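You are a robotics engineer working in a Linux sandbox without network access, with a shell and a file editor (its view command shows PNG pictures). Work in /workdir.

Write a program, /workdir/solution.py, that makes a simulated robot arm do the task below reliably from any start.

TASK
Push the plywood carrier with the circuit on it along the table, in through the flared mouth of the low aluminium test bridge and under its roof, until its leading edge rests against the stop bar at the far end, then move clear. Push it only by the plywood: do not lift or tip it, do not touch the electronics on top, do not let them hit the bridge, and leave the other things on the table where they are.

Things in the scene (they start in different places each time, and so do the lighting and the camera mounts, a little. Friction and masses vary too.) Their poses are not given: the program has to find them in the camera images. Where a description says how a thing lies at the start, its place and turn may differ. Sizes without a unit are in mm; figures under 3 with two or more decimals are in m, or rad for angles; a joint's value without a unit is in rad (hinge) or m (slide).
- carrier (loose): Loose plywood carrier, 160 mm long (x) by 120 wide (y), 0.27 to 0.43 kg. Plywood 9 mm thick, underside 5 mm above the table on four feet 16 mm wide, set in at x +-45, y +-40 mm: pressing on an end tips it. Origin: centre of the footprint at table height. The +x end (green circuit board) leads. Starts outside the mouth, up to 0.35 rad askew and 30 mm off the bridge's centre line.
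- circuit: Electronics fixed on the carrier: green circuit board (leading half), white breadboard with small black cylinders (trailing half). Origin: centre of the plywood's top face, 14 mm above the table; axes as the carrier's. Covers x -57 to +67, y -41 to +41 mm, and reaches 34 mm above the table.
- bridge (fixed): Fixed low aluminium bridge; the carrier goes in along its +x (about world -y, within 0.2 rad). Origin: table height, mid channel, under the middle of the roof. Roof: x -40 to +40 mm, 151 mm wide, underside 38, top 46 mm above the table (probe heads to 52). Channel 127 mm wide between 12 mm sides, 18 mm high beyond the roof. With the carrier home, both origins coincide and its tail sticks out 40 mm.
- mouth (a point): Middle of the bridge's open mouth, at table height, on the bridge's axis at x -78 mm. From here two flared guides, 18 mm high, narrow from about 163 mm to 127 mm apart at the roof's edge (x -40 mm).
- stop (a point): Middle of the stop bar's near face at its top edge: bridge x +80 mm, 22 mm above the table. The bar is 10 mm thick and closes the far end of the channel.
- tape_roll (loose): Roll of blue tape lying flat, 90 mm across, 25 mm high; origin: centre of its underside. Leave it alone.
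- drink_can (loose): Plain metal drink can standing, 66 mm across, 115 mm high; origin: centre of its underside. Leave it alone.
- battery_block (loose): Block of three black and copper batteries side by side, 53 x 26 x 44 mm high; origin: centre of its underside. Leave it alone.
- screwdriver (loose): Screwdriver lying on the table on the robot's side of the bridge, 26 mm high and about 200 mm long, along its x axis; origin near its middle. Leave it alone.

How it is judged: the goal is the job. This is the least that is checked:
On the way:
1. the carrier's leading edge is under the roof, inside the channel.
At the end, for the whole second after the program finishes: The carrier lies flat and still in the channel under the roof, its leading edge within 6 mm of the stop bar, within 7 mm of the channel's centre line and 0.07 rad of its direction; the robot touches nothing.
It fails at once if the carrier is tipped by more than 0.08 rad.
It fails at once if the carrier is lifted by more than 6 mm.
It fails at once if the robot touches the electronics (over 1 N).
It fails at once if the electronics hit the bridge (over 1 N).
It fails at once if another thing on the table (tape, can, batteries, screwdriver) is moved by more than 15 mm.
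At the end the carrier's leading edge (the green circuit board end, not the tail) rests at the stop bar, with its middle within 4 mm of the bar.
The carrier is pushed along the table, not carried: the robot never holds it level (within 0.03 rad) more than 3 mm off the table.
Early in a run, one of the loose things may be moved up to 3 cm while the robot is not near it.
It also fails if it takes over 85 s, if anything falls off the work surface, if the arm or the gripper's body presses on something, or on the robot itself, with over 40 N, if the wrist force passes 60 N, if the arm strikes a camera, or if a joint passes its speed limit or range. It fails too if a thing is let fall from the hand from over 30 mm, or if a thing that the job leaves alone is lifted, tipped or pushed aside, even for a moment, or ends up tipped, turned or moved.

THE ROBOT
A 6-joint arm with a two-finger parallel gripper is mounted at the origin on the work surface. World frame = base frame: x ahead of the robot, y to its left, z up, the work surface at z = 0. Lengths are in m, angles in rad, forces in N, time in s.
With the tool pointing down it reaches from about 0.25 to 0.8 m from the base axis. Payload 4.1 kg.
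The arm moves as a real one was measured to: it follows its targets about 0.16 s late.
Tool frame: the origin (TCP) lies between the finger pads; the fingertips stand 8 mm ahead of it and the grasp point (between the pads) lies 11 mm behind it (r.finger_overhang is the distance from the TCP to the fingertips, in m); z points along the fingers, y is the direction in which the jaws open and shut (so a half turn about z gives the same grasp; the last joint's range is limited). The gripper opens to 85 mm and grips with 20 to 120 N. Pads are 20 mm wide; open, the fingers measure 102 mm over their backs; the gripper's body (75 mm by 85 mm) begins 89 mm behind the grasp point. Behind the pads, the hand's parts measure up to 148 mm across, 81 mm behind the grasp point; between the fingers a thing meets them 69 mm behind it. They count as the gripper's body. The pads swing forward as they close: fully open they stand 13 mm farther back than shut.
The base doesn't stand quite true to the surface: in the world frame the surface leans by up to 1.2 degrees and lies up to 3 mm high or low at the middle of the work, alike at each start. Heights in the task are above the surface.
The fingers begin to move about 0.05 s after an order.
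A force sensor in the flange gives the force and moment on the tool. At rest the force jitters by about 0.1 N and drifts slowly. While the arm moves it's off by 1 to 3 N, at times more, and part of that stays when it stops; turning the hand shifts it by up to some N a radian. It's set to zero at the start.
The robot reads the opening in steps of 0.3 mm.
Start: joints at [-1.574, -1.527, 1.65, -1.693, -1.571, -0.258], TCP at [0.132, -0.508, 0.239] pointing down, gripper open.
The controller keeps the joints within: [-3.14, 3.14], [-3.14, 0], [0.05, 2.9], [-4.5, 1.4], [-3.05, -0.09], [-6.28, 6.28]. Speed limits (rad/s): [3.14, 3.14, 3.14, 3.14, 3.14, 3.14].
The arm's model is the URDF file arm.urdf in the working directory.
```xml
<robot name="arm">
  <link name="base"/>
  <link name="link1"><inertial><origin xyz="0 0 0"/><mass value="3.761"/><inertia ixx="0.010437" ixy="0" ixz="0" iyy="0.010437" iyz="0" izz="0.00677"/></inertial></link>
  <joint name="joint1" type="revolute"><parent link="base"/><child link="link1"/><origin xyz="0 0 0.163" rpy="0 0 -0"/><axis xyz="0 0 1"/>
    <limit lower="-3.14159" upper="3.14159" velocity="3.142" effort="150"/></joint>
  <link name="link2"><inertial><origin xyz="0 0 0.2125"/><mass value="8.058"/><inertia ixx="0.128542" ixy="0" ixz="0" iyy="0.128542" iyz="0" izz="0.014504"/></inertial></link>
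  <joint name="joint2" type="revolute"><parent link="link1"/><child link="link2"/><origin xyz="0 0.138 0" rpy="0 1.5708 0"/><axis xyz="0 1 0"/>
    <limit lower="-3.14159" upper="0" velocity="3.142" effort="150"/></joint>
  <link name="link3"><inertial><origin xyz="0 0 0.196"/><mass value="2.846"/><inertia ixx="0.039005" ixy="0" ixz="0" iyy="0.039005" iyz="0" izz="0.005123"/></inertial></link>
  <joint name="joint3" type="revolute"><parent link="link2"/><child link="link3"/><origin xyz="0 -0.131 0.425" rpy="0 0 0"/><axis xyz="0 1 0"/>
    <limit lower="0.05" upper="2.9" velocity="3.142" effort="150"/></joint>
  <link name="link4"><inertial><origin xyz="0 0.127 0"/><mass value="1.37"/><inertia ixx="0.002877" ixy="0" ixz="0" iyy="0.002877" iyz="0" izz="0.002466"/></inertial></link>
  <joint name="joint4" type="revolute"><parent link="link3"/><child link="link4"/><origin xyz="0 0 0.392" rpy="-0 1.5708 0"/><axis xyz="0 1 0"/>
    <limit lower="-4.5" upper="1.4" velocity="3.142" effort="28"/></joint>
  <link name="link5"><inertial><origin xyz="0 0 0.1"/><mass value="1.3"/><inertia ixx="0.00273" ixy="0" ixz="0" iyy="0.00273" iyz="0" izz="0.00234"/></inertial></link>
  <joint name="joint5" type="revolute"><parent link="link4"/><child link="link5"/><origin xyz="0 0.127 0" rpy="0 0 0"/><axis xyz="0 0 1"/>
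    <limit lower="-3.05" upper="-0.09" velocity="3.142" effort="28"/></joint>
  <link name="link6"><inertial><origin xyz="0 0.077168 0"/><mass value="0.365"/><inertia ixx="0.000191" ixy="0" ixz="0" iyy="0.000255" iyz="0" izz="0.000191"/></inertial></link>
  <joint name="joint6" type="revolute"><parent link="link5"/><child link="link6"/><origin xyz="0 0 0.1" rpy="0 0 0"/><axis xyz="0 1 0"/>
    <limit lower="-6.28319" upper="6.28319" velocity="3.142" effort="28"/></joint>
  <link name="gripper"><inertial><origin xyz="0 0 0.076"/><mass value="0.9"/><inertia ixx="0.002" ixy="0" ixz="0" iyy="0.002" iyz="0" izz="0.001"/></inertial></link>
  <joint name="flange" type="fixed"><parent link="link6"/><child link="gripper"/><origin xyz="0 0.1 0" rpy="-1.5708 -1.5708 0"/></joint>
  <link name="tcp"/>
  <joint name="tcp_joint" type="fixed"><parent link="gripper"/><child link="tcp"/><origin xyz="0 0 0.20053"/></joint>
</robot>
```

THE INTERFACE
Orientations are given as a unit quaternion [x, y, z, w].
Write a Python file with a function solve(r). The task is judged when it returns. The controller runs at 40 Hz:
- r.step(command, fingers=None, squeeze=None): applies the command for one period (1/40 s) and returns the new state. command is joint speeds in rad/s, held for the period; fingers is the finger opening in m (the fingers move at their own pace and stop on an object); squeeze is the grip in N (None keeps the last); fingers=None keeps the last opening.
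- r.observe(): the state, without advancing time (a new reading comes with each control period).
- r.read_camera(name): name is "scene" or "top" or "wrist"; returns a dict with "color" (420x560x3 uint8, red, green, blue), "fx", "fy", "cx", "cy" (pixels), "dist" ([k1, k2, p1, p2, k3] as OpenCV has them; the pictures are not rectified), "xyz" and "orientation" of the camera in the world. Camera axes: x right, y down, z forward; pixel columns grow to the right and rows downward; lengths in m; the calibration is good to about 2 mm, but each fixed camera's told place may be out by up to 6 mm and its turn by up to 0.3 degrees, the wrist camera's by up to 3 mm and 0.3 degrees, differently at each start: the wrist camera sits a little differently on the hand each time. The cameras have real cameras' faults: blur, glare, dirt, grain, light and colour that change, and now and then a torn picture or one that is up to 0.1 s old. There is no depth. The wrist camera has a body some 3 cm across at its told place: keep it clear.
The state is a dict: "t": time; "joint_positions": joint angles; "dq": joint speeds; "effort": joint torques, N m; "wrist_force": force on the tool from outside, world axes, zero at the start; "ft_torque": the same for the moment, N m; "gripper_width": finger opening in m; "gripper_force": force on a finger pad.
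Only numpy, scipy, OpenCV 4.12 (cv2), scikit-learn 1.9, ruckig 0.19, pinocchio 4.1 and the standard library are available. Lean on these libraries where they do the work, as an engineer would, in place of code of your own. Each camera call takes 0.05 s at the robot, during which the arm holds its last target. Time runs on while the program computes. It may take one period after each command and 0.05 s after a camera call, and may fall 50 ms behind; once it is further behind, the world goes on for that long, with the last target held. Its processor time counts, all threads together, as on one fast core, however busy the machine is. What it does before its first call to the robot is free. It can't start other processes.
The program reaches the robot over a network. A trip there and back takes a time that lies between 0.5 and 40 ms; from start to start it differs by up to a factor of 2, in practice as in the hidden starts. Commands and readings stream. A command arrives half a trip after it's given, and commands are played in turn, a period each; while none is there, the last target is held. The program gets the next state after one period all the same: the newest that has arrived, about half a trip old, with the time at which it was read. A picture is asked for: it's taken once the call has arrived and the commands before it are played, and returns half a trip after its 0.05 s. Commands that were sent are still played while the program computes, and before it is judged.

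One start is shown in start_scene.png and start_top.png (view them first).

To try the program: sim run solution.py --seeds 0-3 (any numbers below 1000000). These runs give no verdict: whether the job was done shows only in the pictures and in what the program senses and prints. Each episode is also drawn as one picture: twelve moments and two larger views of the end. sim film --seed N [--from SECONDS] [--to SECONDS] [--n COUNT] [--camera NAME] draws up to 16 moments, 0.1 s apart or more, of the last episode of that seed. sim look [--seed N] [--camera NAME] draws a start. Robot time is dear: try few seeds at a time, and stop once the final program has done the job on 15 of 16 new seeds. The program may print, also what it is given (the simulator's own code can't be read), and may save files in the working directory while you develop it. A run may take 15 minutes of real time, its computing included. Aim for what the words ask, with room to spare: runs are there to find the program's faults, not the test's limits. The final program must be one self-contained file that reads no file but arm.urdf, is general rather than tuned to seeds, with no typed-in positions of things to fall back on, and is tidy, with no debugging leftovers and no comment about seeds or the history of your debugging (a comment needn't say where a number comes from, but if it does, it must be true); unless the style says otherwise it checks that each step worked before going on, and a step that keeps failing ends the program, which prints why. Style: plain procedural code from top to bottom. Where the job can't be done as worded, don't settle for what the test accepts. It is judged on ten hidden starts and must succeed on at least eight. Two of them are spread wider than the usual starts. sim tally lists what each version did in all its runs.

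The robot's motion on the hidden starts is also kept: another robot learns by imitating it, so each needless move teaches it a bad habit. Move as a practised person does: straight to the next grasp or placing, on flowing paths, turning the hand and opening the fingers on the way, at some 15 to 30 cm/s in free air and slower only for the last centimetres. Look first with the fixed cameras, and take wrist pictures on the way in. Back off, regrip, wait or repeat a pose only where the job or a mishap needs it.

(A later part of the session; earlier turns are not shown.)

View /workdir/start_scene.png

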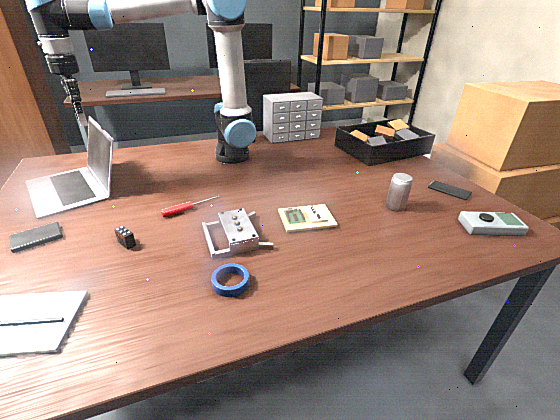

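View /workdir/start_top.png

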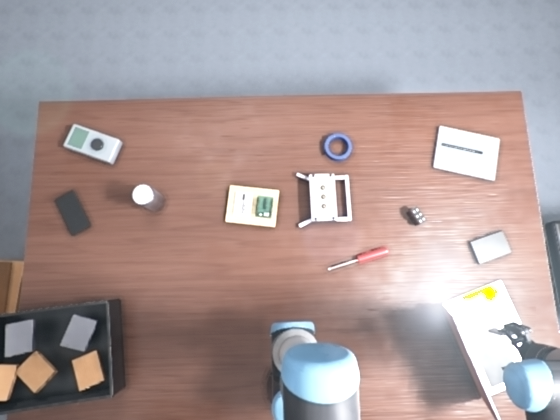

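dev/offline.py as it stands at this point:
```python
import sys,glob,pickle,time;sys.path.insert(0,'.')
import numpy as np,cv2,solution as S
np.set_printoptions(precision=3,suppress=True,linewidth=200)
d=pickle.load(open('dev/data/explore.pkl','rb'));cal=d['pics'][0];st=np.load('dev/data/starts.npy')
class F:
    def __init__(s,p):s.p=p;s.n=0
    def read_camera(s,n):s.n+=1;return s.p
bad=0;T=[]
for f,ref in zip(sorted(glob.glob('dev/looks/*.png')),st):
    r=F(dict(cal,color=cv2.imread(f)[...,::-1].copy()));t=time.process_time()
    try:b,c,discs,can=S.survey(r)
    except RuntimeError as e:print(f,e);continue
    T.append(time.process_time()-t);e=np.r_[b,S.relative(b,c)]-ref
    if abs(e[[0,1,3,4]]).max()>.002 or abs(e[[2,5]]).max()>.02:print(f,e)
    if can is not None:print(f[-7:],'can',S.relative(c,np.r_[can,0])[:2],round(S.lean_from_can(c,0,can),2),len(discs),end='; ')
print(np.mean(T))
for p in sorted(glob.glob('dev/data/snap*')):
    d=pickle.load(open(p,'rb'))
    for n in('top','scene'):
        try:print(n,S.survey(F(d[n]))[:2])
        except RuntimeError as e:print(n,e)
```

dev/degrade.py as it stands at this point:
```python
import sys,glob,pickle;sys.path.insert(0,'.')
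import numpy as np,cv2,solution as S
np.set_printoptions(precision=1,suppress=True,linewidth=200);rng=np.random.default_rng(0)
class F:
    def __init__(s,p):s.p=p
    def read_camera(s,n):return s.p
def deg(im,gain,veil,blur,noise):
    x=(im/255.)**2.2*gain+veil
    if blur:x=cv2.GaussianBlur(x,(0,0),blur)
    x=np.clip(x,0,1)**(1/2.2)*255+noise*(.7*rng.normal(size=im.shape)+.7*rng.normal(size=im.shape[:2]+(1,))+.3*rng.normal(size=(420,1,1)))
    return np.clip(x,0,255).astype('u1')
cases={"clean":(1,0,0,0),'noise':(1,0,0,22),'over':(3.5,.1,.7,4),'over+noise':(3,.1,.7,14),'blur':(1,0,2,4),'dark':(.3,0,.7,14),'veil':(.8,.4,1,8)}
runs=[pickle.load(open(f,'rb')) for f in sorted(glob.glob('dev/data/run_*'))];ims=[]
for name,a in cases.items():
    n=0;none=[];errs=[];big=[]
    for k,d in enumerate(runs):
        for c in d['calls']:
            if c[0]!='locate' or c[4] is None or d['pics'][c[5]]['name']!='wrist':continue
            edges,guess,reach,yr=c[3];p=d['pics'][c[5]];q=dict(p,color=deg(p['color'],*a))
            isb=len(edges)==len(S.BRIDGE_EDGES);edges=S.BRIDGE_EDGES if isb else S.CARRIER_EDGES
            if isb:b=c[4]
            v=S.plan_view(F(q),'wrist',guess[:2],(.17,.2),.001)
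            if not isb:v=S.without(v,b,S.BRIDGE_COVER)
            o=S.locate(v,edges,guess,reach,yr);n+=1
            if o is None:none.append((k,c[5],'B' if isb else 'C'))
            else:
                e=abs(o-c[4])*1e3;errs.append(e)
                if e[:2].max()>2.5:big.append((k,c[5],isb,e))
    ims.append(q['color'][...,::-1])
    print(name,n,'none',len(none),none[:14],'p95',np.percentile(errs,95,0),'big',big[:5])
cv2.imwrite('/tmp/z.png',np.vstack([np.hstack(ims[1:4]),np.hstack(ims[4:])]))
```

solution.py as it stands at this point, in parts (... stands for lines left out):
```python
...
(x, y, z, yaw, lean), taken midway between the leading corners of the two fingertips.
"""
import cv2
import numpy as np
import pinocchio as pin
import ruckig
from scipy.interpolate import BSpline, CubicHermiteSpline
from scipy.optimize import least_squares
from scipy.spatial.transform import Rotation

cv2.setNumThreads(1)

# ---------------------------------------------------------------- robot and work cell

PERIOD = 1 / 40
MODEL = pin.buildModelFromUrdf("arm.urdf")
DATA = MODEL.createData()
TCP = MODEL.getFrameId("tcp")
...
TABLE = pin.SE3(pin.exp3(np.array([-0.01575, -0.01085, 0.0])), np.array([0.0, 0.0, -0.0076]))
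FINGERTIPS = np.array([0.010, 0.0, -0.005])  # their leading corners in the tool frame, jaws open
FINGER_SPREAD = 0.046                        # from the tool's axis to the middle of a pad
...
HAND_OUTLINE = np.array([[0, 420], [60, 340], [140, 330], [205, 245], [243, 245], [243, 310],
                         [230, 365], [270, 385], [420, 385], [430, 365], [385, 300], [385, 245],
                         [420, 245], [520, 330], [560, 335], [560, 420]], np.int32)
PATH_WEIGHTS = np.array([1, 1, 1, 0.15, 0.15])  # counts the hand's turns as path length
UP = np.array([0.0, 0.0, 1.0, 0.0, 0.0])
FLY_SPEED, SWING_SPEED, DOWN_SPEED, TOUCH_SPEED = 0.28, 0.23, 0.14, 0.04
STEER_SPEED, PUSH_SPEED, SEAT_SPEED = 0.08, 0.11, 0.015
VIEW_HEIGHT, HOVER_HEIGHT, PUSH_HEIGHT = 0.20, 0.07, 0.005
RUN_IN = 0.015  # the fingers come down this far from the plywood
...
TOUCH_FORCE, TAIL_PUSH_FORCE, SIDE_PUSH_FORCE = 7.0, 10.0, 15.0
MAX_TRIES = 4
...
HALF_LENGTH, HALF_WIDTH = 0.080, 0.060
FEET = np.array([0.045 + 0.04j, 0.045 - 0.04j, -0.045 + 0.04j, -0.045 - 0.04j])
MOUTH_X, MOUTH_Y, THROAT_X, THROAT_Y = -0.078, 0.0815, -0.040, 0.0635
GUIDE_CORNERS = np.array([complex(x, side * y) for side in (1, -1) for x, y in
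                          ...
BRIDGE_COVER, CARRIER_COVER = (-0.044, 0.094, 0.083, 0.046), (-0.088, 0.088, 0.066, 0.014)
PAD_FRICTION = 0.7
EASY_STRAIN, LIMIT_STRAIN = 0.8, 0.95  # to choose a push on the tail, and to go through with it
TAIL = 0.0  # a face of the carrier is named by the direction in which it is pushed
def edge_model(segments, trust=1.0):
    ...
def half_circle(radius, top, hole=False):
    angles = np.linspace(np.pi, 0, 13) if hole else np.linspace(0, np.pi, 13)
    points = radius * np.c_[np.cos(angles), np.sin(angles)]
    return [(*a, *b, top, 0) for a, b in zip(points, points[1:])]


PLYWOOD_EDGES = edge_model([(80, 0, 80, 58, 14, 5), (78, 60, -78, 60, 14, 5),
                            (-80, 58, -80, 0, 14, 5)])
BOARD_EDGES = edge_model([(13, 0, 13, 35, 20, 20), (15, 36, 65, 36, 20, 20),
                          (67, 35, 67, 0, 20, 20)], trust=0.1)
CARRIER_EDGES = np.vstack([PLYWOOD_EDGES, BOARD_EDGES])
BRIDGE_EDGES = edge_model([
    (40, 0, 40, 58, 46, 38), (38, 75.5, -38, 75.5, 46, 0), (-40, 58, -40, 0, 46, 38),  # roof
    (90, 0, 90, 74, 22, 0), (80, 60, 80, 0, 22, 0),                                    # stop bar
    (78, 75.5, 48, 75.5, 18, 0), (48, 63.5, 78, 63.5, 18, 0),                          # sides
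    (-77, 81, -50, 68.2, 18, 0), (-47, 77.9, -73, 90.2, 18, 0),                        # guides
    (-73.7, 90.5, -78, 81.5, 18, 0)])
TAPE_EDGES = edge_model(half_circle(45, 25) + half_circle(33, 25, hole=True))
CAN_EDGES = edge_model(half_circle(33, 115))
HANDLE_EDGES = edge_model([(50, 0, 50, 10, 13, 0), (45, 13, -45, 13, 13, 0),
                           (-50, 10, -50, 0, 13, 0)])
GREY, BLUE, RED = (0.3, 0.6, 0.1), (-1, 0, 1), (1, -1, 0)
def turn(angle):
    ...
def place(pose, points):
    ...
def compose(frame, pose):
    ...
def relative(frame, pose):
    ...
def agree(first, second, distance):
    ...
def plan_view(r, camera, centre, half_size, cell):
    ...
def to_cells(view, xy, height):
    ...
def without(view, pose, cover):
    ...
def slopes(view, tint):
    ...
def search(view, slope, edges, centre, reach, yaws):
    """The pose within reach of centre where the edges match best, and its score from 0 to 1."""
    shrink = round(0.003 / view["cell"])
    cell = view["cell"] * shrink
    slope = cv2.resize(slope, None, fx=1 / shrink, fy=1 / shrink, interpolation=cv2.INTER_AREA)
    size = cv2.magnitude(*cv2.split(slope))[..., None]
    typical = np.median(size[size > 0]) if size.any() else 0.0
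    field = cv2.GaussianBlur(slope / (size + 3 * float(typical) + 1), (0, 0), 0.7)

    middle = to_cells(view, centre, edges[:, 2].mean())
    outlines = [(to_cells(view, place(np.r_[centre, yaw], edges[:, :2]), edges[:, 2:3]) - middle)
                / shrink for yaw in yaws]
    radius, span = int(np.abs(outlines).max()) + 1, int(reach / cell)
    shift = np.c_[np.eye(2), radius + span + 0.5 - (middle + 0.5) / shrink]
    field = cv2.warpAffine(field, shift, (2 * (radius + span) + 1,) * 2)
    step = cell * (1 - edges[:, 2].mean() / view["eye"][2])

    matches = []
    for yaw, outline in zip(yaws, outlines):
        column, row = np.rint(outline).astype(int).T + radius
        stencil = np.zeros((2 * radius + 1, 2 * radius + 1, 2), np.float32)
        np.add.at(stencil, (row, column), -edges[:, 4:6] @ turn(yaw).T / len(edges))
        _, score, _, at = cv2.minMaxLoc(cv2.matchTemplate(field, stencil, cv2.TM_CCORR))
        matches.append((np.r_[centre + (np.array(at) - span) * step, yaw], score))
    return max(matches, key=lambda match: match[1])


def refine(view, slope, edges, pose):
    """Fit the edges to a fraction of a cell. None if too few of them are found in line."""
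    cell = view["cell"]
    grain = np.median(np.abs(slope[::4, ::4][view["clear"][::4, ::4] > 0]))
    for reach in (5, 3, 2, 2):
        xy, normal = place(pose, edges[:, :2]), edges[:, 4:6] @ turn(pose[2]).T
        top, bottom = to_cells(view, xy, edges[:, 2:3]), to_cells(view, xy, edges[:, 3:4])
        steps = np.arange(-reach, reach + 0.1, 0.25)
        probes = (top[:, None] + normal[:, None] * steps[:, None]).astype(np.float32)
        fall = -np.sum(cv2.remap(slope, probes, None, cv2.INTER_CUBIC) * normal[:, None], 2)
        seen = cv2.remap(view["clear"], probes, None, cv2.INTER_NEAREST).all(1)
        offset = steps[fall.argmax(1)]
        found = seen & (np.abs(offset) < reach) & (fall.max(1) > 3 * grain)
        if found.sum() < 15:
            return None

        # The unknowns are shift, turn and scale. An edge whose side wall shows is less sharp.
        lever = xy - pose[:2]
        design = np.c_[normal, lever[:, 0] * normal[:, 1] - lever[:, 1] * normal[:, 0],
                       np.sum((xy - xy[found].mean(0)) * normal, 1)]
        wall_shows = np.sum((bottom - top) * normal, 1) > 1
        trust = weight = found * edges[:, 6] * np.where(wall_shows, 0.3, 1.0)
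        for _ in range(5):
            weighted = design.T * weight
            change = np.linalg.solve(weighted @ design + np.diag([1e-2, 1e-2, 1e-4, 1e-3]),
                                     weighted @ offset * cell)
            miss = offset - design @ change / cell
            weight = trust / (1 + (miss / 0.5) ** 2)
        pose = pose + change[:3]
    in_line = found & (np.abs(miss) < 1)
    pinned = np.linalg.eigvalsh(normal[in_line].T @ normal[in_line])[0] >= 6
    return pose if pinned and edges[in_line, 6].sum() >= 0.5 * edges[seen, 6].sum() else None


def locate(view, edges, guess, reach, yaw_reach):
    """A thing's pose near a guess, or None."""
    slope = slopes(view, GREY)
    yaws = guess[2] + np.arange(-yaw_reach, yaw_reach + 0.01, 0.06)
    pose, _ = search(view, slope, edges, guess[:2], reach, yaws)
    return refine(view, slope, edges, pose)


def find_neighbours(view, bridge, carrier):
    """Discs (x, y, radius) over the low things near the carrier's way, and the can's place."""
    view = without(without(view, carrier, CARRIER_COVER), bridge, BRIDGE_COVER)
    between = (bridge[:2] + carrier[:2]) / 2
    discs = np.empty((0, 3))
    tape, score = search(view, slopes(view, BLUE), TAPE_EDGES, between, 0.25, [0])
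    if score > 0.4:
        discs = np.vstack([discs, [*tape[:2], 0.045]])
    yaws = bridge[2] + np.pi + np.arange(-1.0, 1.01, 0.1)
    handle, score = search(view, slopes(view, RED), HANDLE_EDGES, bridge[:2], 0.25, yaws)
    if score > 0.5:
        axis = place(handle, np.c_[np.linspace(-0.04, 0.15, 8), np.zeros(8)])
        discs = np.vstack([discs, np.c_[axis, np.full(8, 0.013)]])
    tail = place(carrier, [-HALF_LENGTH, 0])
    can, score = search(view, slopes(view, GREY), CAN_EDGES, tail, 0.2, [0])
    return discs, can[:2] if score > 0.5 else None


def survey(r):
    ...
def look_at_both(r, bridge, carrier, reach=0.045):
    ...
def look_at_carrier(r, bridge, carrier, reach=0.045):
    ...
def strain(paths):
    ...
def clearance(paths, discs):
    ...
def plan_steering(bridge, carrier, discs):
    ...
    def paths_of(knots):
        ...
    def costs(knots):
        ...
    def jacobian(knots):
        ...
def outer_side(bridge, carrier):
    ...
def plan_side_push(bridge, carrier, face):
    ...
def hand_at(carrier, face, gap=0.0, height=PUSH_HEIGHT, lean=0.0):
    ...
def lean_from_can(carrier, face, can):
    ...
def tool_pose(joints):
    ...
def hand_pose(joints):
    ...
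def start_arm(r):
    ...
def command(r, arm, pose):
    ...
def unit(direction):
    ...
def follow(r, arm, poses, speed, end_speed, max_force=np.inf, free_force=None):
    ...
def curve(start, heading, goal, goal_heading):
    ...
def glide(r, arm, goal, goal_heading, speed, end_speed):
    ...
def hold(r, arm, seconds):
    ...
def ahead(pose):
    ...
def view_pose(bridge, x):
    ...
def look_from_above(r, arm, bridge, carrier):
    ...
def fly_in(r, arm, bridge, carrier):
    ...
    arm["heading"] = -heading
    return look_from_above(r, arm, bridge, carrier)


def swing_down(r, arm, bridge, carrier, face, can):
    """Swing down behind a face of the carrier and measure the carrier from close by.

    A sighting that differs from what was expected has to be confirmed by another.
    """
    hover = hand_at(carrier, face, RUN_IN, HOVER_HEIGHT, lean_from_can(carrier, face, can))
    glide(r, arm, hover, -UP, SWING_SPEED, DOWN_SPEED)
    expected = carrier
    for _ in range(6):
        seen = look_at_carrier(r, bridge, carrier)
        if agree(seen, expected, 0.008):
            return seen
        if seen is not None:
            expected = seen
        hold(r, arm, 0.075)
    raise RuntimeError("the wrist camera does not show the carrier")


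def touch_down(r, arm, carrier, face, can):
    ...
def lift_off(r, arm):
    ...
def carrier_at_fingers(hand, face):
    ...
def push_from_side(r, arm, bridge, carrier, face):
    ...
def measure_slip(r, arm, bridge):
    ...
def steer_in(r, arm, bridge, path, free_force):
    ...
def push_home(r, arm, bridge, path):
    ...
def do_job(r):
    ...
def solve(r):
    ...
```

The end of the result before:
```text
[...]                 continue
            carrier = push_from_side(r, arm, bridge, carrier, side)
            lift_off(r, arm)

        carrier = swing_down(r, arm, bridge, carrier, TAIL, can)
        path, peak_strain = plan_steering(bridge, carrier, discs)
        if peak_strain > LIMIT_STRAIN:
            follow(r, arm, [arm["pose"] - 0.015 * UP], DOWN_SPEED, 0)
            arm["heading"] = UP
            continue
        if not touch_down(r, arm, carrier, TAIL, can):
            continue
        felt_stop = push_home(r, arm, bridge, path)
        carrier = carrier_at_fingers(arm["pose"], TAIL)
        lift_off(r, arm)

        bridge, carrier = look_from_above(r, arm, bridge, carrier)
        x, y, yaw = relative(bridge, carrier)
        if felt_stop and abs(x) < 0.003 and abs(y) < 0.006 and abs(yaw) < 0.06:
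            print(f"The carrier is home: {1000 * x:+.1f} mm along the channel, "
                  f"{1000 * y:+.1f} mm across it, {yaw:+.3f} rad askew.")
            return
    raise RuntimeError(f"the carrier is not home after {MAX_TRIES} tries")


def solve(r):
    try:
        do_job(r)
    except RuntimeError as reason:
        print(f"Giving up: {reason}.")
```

```bash
cd /workdir; cat > dev/dbg.py <<'E'
import sys,glob,pickle;sys.path.insert(0,'.')
import numpy as np,cv2,solution as S
class F:
    def __init__(s,p):s.p=p
    def read_camera(s,n):return s.p
d=pickle.load(open(sorted(glob.glob('dev/data/run_*'))[4],'rb'))
cs=[c for c in d['calls'] if c[0]=='locate']
b=[c[4] for c in cs if c[5]<=8 and len(c[3][0])==len(S.BRIDGE_EDGES)][-1]
c=[c for c in cs if c[5]==8][-1];_,guess,reach,yr=c[3]
v=S.without(S.plan_view(F(d['pics'][8]),'wrist',guess[:2],(.17,.2),.001),b,S.BRIDGE_COVER)
sl=S.slopes(v,S.GREY);p,sc=S.search(v,sl,S.CARRIER_EDGES,guess[:2],reach,guess[2]+np.arange(-yr,yr+.01,.06));print(p,sc,c[4],S.search(v,sl,S.CARRIER_EDGES,c[4][:2],.004,[c[4][2]]))
im=cv2.resize(v['color'][...,::-1]*v['clear'][...,None],None,fx=2,fy=2)
for pose,col in((p,(0,0,255)),(c[4],(255,0,0))):
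    for q in S.to_cells(v,S.place(pose,S.CARRIER_EDGES[:,:2]),S.CARRIER_EDGES[:,2:3]):cv2.circle(im,(int(q[0]*2),int(q[1]*2)),1,col,-1)
cv2.imwrite('/tmp/z.png',np.hstack([im,cv2.resize(d['pics'][8]['color'][...,::-1],(1067,800))]))
E
python dev/dbg.py
```

View /tmp/z.png

```text
[ 0.45493528  0.21074503 -1.73113675] 0.330157607793808 [ 0.44737963  0.16470579 -1.73497801] (array([ 0.44737963,  0.16470579, -1.73497801]), 0.3345903158187866)
```

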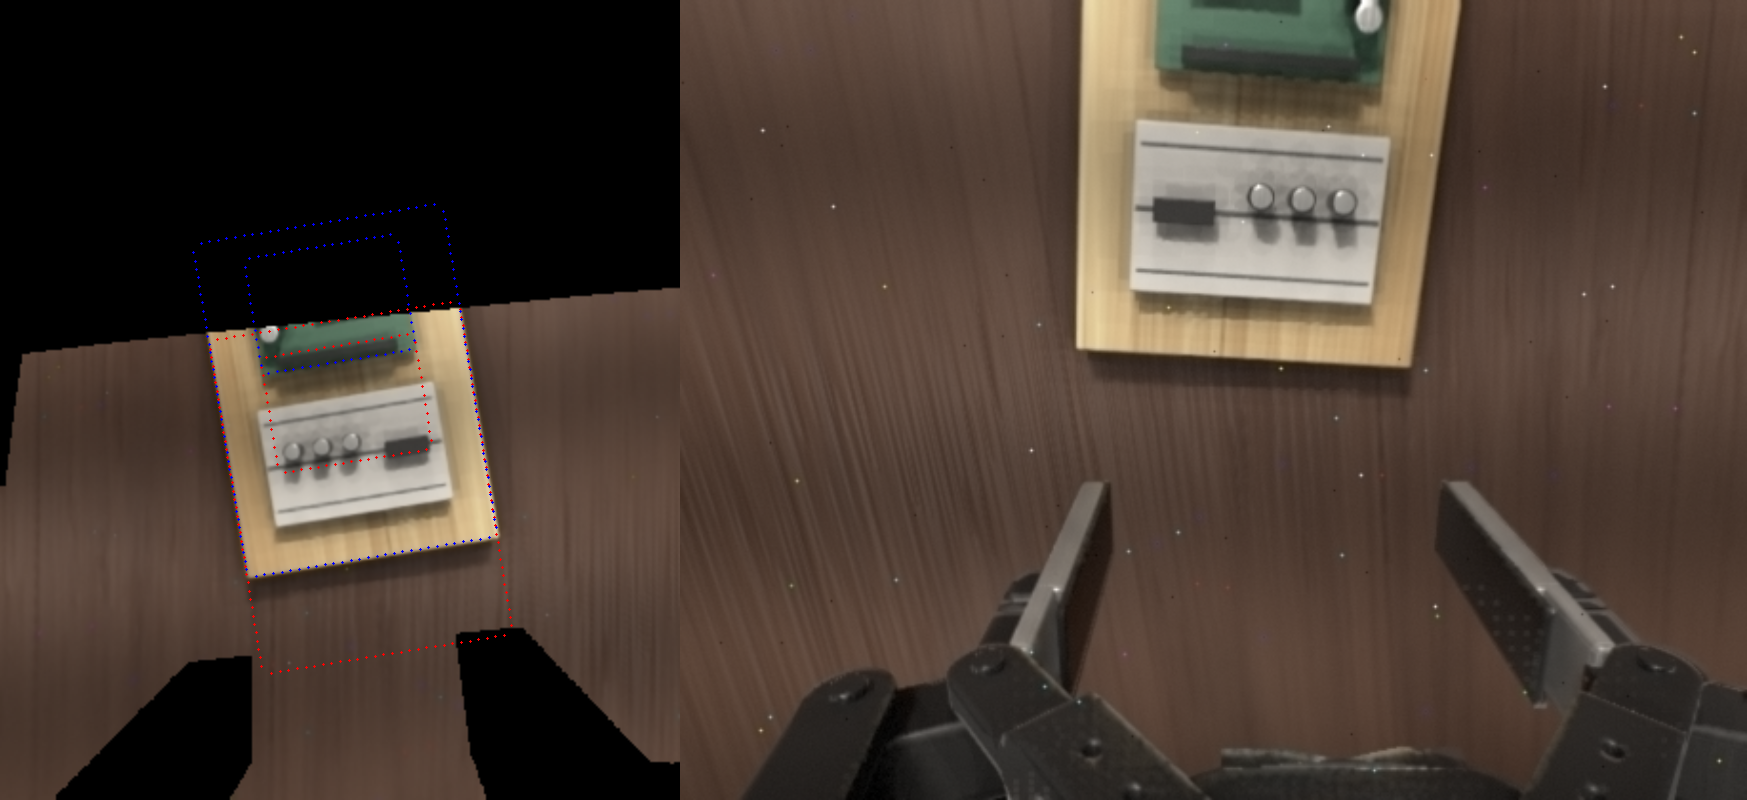

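```bash
cd /workdir; python - <<'E'
s=open('solution.py').read()
def rep(a,b,n=1):
    global s
    assert s.count(a)==n,(a,s.count(a))
    s=s.replace(a,b)
rep('''    """The pose within reach of centre where the edges match best, and its score from 0 to 1."""
''','''    """The pose within reach of centre where the edges match best, and its score.

    An edge point in sight scores up to 0.7 where the map has its edge, and -0.3 where it has none.
    """
''')
rep('''    slope = cv2.resize(slope, None, fx=1 / shrink, fy=1 / shrink, interpolation=cv2.INTER_AREA)
''','''    slope, clear = [cv2.resize(layer, None, None, 1 / shrink, 1 / shrink, cv2.INTER_AREA)
                    for layer in (slope, view["clear"])]
''')
rep('''    typical = np.median(size[size > 0]) if size.any() else 0.0
    field = cv2.GaussianBlur(slope / (size + 3 * float(typical) + 1), (0, 0), 0.7)
''','''    faint = np.percentile(size[clear > 0], 85) + 1 if clear.any() else 1
    field = np.dstack([cv2.GaussianBlur(slope / (size + np.float32(faint)), (0, 0), 0.7), clear])
''')
rep('''2 * radius + 1, 2), np.float32)
        np.add.at(stencil, (row, column), -edges[:, 4:6] @ turn(yaw).T / len(edges))
''','''2 * radius + 1, 3), np.float32)
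        marks = -np.c_[edges[:, 4:6] @ turn(yaw).T, np.full(len(edges), 0.3)]
        np.add.at(stencil, (row, column), marks / len(edges))
''')
rep('''    """Fit the edges to a fraction of a cell. None if too few of them are found in line."""
''','''    """Fit the edges to a fraction of a cell.

    Also returns the share of those in sight that line up, in the direction where it is least.
    """
''')
rep('''        if found.sum() < 15:
            return None
''','''        if found.sum() < 15:
            return pose, 0.0
''')
rep('''    pinned = np.linalg.eigvalsh(normal[in_line].T @ normal[in_line])[0] >= 6
    return pose if pinned and edges[in_line, 6].sum() >= 0.5 * edges[seen, 6].sum() else None
''','''    support, possible = [normal[rows].T @ normal[rows] for rows in (in_line, seen)]
    return pose, eigvalsh(support, possible + 4 * np.eye(2))[0]
''')
rep("from scipy.optimize","from scipy.linalg import eigvalsh\nfrom scipy.optimize")
rep('''    """A thing's pose near a guess, or None."""
    slope = slopes(view, GREY)
    yaws = guess[2] + np.arange(-yaw_reach, yaw_reach + 0.01, 0.06)
    pose, _ = search(view, slope, edges, guess[:2], reach, yaws)
    return refine(view, slope, edges, pose)
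''','''    """A thing's pose, looked for first at the guess and then around it. None if not found."""
    slope = slopes(view, GREY)
    best, best_share = None, 0.3
    for distance, turns in ((0.01, [0]), (reach, np.arange(-yaw_reach, yaw_reach + 0.01, 0.06))):
        pose, _ = search(view, slope, edges, guess[:2], distance, guess[2] + turns)
        pose, share = refine(view, slope, edges, pose)
        if share > best_share:
            best, best_share = pose, share
        if share > 0.65:
            break
    return best
''')
rep("if score > 0.4:","if score > 0.12:");rep("if score > 0.5","if score > 0.2",2)
open('solution.py','w').write(s)
s=open('dev/degrade.py').read()
rep("o=S.locate(v,edges,guess,reach,yr);n+=1","ang=rng.uniform(0,7);g=guess if len(sys.argv)<2 or reach<.03 else c[4]+.03*np.r_[np.cos(ang),np.sin(ang),(not isb)*rng.uniform(-4,4)];o=S.locate(v,edges,g,reach,yr);n+=1")
rep("print(name,n,","print(name,n,'share',np.percentile(Q,[5,25,50])*100,");rep("n=0;none","Q.clear();n=0;none")
rep("runs=[","Q=[];_r=S.refine\ndef rf(*a):\n    o=_r(*a);Q.append(o[1]);return o\nS.refine=rf\nruns=[")
open('dev/degrade.py','w').write(s)
E
export OMP_NUM_THREADS=1; (python dev/degrade.py >/tmp/a.txt 2>&1 & python dev/degrade.py moved >/tmp/b.txt 2>&1 & python dev/offline.py >/tmp/c.txt 2>&1; wait); cat /tmp/a.txt; echo; cat /tmp/b.txt /tmp/c.txt
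```

```text
clean 168 share [28.3 62.2 76. ] none 1 [(5, 6, 'C')] p95 [0.1 0.1 0.8] big []
noise 168 share [27.8 58.1 71.8] none 1 [(10, 1, 'C')] p95 [0.1 0.3 2.6] big []
over 168 share [13.3 36.2 60.2] none 22 [(0, 6, 'B'), (1, 5, 'B'), (1, 6, 'B'), (2, 5, 'B'), (2, 6, 'B'), (3, 5, 'B'), (3, 6, 'B'), (5, 6, 'C'), (5, 14, 'B'), (5, 15, 'B'), (6, 8, 'B'), (6, 9, 'B'), (7, 6, 'C'), (8, 6, 'C')] p95 [0.8 0.9 3.3] big []
over+noise 168 share [11.7 39.7 62.5] none 20 [(0, 6, 'B'), (1, 5, 'B'), (1, 6, 'B'), (2, 5, 'B'), (2, 6, 'B'), (3, 5, 'B'), (3, 6, 'B'), (5, 6, 'C'), (5, 14, 'B'), (5, 15, 'B'), (6, 8, 'B'), (6, 9, 'B'), (8, 10, 'B'), (8, 11, 'B')] p95 [0.7 0.8 3.4] big []
blur 168 share [28.3 45.8 66.2] none 3 [(4, 2, 'C'), (7, 2, 'C'), (8, 2, 'C')] p95 [0.3 0.7 3.7] big []
dark 168 share [26.2 52.  67.1] none 3 [(4, 1, 'C'), (5, 14, 'B'), (11, 6, 'B')] p95 [0.2 0.5 3.3] big []
veil 168 share [18.9 45.2 63.1] none 2 [(5, 13, 'C'), (12, 6, 'B')] p95 [0.4 0.9 3.6] big [(7, 9, False, array([ 2.8, 20.4,  0.1]))]

clean 168 share [ 3.9 16.  58. ] none 1 [(5, 6, 'C')] p95 [0.1 0.2 0.9] big []
noise 168 share [ 0.   9.2 46.7] none 0 [] p95 [0.2 0.5 2.3] big [(4, 8, False, array([ 3.6, 21.7,  0.5]))]
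over 168 share [ 0.   9.3 22.7] none 21 [(0, 6, 'B'), (1, 5, 'B'), (1, 6, 'B'), (2, 5, 'B'), (2, 6, 'B'), (3, 5, 'B'), (3, 6, 'B'), (5, 6, 'C'), (5, 14, 'B'), (5, 15, 'B'), (6, 8, 'B'), (6, 9, 'B'), (8, 6, 'C'), (8, 10, 'B')] p95 [0.8 1.  3.3] big [(4, 6, False, array([ 3. , 17.6,  1.9])), (10, 1, False, array([1.6, 5.6, 2.8]))]
over+noise 168 share [ 0.   7.1 23.7] none 20 [(0, 6, 'B'), (1, 5, 'B'), (1, 6, 'B'), (2, 5, 'B'), (2, 6, 'B'), (3, 5, 'B'), (3, 6, 'B'), (5, 14, 'B'), (5, 15, 'B'), (6, 8, 'B'), (6, 9, 'B'), (8, 6, 'C'), (8, 10, 'B'), (8, 11, 'B')] p95 [0.7 0.8 3.9] big []
blur 168 share [ 0.  10.6 39.6] none 4 [(5, 2, 'C'), (5, 6, 'C'), (8, 2, 'C'), (8, 6, 'C')] p95 [0.3 0.7 3.4] big [(7, 6, False, array([ 4.8, 27. ,  1.5]))]
dark 168 share [ 0.   9.5 40. ] none 2 [(7, 1, 'C'), (8, 11, 'B')] p95 [0.2 0.6 2.7] big [(4, 10, False, array([ 3.5, 21.7,  1.8])), (10, 1, False, array([1.2, 2.7, 0.4]))]
veil 168 share [ 0.   7.1 40.9] none 2 [(8, 9, 'C'), (11, 6, 'B')] p95 [0.4 0.8 3.3] big [(4, 8, False, array([ 3.6, 21.7,  1.9])), (5, 13, False, array([ 3.3, 19.9,  0.2])), (7, 9, False, array([ 2.8, 20.4,  0.3]))]
001.png can [-0.159  0.19 ] 0.0 8; 002.png can [-0.278  0.006] 0.0 8; 008.png can [-0.225  0.055] 0.0 9; 011.png can [-0.233  0.102] 0.0 9; 013.png can [-0.195  0.068] 0.05 8; 104.png can [-0.177 -0.097] 0.02 1; 105.png can [-0.217  0.101] 0.0 8; 112.png can [-0.249 -0.05 ] 0.0 9; 113.png can [-0.248 -0.071] 0.0 1; 119.png can [-0.193 -0.169] 0.0 1; 123.png can [-0.236 -0.1  ] 0.0 9; 125.png can [-0.169  0.027] 0.3 8; 128.png can [-0.194  0.103] 0.0 9; 131.png can [-0.211 -0.048] 0.03 9; 133.png can [-0.186  0.202] 0.0 8; 134.png can [-0.229  0.09 ] 0.0 1; 141.png can [-0.172 -0.071] 0.15 9; 143.png can [-0.196  0.027] 0.16 8; 153.png can [-0.177  0.194] 0.0 8; 155.png can [-0.172  0.196] 0.0 8; 157.png can [-0.195  0.064] 0.07 8; 158.png can [-0.185  0.14 ] 0.0 9; 161.png can [-0.233 -0.025] 0.0 9; 163.png can [-0.236 -0.019] 0.0 1; 167.png can [-0.201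  0.045] 0.09 9; 169.png can [-0.191  0.059] 0.1 9; 170.png can [-0.178 -0.082] 0.08 1; 171.png can [-0.189  0.115] 0.0 8; 172.png can [-0.255  0.069] 0.0 9; 173.png can [-0.189 -0.021] 0.2 9; 175.png can [-0.28  0.05] 0.0 8; 176.png can [-0.258  0.041] 0.0 9; 178.png can [-0.233  0.056] 0.0 1; 179.png can [-0.24   0.031] 0.0 9; 0.7525157230957451
top (array([ 0.44 ,  0.058, -1.392]), array([ 0.391,  0.301, -1.455]))
scene the fixed cameras do not show the bridge and the carrier
top (array([ 0.573, -0.072, -1.771]), array([ 0.638,  0.132, -1.605]))
scene (array([ 0.555, -0.07 , -1.762]), array([ 0.622,  0.135, -1.599]))
```

```bash
cd /workdir; python - <<'E'
s=open('solution.py').read()
def rep(a,b,n=1):
    global s
    assert s.count(a)==n,(a,s.count(a))
    s=s.replace(a,b)
rep('''BOARD_EDGES = edge_model([(13, 0, 13, 35, 20, 20), (15, 36, 65, 36, 20, 20),
                          (67, 35, 67, 0, 20, 20)], trust=0.1)
CARRIER_EDGES = np.vstack([PLYWOOD_EDGES, BOARD_EDGES])
''','''CIRCUIT_EDGES = edge_model([
    (13, 0, 13, 35, 20, 20), (15, 36, 65, 36, 20, 20), (67, 35, 67, 0, 20, 20),  # green board
    (-5, 41, -55, 41, 23, 14), (-57, 40, -57, 0, 23, 14)], trust=0.1)            # breadboard
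CARRIER_EDGES = np.vstack([PLYWOOD_EDGES, CIRCUIT_EDGES])
''')
rep("for reach in (5, 3, 2, 2):","for reach in (5, 3, 3):")
rep('''        trust = weight = found * edges[:, 6] * np.where(wall_shows, 0.3, 1.0)
''','''        trust = edges[:, 6] * np.where(wall_shows, 0.3, 1.0)
        weight = found * trust
''')
rep("weight = trust / (1 +","weight = found * trust / (1 +")
rep("found & (np.abs(miss) < 1)","found & (np.abs(miss) < np.where(trust < 1, 2.5, 1.2))")
rep('''    support, possible = [normal[rows].T @ normal[rows] for rows in (in_line, seen)]
''','''    support, possible = [(normal.T * rows * np.sqrt(edges[:, 6])) @ normal
                         for rows in (in_line, seen)]
''')
rep('''    A sighting that differs from what was expected has to be confirmed by another.
''','''    A sighting that differs from what was expected has to be confirmed by another. If two
    pictures do not show the carrier, it is viewed from higher up.
''')
rep('''    for _ in range(6):
        seen = look_at_carrier(r, bridge, carrier)
''','''    for count in range(8):
        seen = look_at_carrier(r, bridge, carrier)
''')
rep('''            expected = seen
        hold''','''            expected = seen
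        elif count == 1:
            arm["heading"] = UP
            glide(r, arm, hover + 0.07 * UP + 0.025 * ahead(hover), UP, SWING_SPEED, 0)
        hold''')
open('solution.py','w').write(s)
E
sed -i 's/none\[:14\]/[x for x in none if x[2]=="C" or x[1]<3]/' dev/degrade.py
export OMP_NUM_THREADS=1; (python dev/degrade.py >/tmp/a.txt 2>&1 & python dev/degrade.py moved >/tmp/b.txt 2>&1 ; wait);  python dev/offline.py >/tmp/c.txt 2>&1; cat /tmp/a.txt; echo; cat /tmp/b.txt; grep -c . /tmp/c.txt; tail -c 500 /tmp/c.txt; grep -o 'dev/looks[^;]*' /tmp/c.txt
```

```text
clean 168 share [18.3 81.5 83. ] none 0 [] p95 [0.1 0.2 1.2] big []
noise 168 share [19.7 77.3 82. ] none 0 [] p95 [0.2 0.4 2.4] big []
over 168 share [16.2 44.4 75.8] none 20 [(9, 1, 'C')] p95 [0.6 0.8 3.3] big []
over+noise 168 share [17.7 55.7 76.5] none 18 [(9, 1, 'C')] p95 [0.5 0.8 3.6] big []
blur 168 share [23.  74.9 82.5] none 0 [] p95 [0.2 0.6 3.4] big []
dark 168 share [24.1 72.5 82. ] none 0 [] p95 [0.2 0.5 3.2] big []
veil 168 share [14.9 69.2 80.4] none 2 [(5, 13, 'C')] p95 [0.3 0.7 3.3] big []

clean 168 share [ 8.3 19.1 74.5] none 0 [] p95 [0.1 0.2 1.5] big [(3, 3, False, array([ 3.2, 30.6,  2.2])), (6, 7, False, array([ 7.6, 28.8,  1.3]))]
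noise 168 share [ 2.9 13.7 62.6] none 0 [] p95 [0.1 0.4 2.5] big [(4, 8, False, array([ 5. , 29.7,  1.7]))]
over 168 share [ 0.  11.8 27.6] none 20 [(9, 1, 'C'), (10, 1, 'C')] p95 [0.4 0.9 3.1] big []
over+noise 168 share [ 0.  10.1 28.5] none 17 [] p95 [0.7 0.8 3.6] big [(5, 15, True, array([ 6.5, 37.3,  3.7]))]
blur 168 share [ 1.2 13.7 60.8] none 0 [] p95 [0.3 0.7 3.1] big [(6, 3, False, array([ 3.2, 30. ,  2.1]))]
dark 168 share [ 2.6 13.2 54.8] none 0 [] p95 [0.2 0.7 2.9] big [(4, 10, False, array([ 4.8, 29.9,  1.1])), (7, 3, False, array([11.5, 27.5,  0.4]))]
veil 168 share [ 1.2 10.4 48.4] none 1 [(8, 9, 'C')] p95 [0.4 0.8 3.7] big [(4, 8, False, array([ 5. , 29.7,  1.8])), (5, 12, False, array([ 5.1, 29.8,  3.4]))]
5
ng can [-0.255  0.07 ] 0.0 9; 173.png can [-0.189 -0.021] 0.2 9; 175.png can [-0.28  0.05] 0.0 8; 176.png can [-0.258  0.041] 0.0 9; 178.png can [-0.233  0.056] 0.0 1; 179.png can [-0.24   0.031] 0.0 9; 0.6678190653617021
top (array([ 0.44 ,  0.058, -1.392]), array([ 0.391,  0.301, -1.454]))
scene the fixed cameras do not show the bridge and the carrier
top (array([ 0.573, -0.072, -1.77 ]), array([ 0.638,  0.132, -1.605]))
scene (array([ 0.555, -0.07 , -1.764]), array([ 0.622,  0.136, -1.6  ]))
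```

```bash
cd /workdir; python - <<'E'
s=open('solution.py').read()
def rep(a,b,n=1):
    global s
    assert s.count(a)==n,(a,s.count(a))
    s=s.replace(a,b)
rep('''        offset = steps[fall.argmax(1)]
        found = seen & (np.abs(offset) < reach) & (fall.max(1) > 3 * grain)
''','''        offset, peak = steps[fall.argmax(1)], fall.max(1)
        is_step = 0.25 * fall.sum(1) > peak  # across a thin line the brightness comes back
        found = seen & (np.abs(offset) < reach) & (peak > 3 * grain) & is_step
''')
rep("if share > 0.65:","if share > 0.7:")
open('solution.py','w').write(s)
E
export OMP_NUM_THREADS=1; (python dev/degrade.py >/tmp/a.txt 2>&1 & python dev/degrade.py moved >/tmp/b.txt 2>&1 ; wait);  python dev/offline.py >/tmp/c.txt 2>&1; cat /tmp/a.txt; echo; cat /tmp/b.txt; grep -c . /tmp/c.txt; tail -c 400 /tmp/c.txt; grep -o 'dev/looks[^;]*' /tmp/c.txt; awk 'length>100' solution.py
```

```text
clean 168 share [20.4 75.  82.5] none 1 [] p95 [0.1 0.3 1.5] big []
noise 168 share [30.4 72.1 82. ] none 0 [] p95 [0.2 0.4 2.5] big []
over 168 share [17.7 48.5 74.2] none 20 [(9, 1, 'C')] p95 [0.6 0.8 3.3] big []
over+noise 168 share [17.7 59.6 74.6] none 18 [(9, 1, 'C')] p95 [0.5 0.8 3.4] big []
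blur 168 share [30.8 71.5 82.4] none 0 [] p95 [0.2 0.6 3. ] big []
dark 168 share [32.5 66.7 81.7] none 0 [] p95 [0.2 0.6 3.4] big []
veil 168 share [17.1 62.2 79.6] none 3 [(5, 13, 'C')] p95 [0.3 0.8 3.4] big []

clean 168 share [ 5.2 15.6 64.7] none 1 [] p95 [0.1 0.2 1.5] big []
noise 168 share [ 0.  11.2 59.7] none 0 [] p95 [0.1 0.6 2.2] big []
over 168 share [ 0.   9.9 27.6] none 20 [(9, 1, 'C'), (10, 1, 'C')] p95 [0.4 0.9 3.1] big []
over+noise 168 share [ 0.   8.6 28.7] none 18 [] p95 [0.7 0.8 3.6] big []
blur 168 share [ 0.4 13.2 61.1] none 0 [] p95 [0.3 0.7 3.1] big []
dark 168 share [ 0.  10.9 52.7] none 0 [] p95 [0.2 0.6 2.6] big []
veil 168 share [ 0.   8.9 45.5] none 2 [(8, 9, 'C')] p95 [0.3 0.8 3.9] big []
5
-0.258  0.041] 0.0 9; 178.png can [-0.233  0.056] 0.0 1; 179.png can [-0.24   0.031] 0.0 9; 0.47544394913829835
top (array([ 0.44 ,  0.058, -1.392]), array([ 0.391,  0.301, -1.454]))
scene (array([ 0.452,  0.05 , -1.399]), array([ 0.402,  0.289, -1.461]))
top (array([ 0.573, -0.072, -1.771]), array([ 0.638,  0.132, -1.605]))
scene (array([ 0.555, -0.07 , -1.761]), array([ 0.622,  0.136, -1.6  ]))
```

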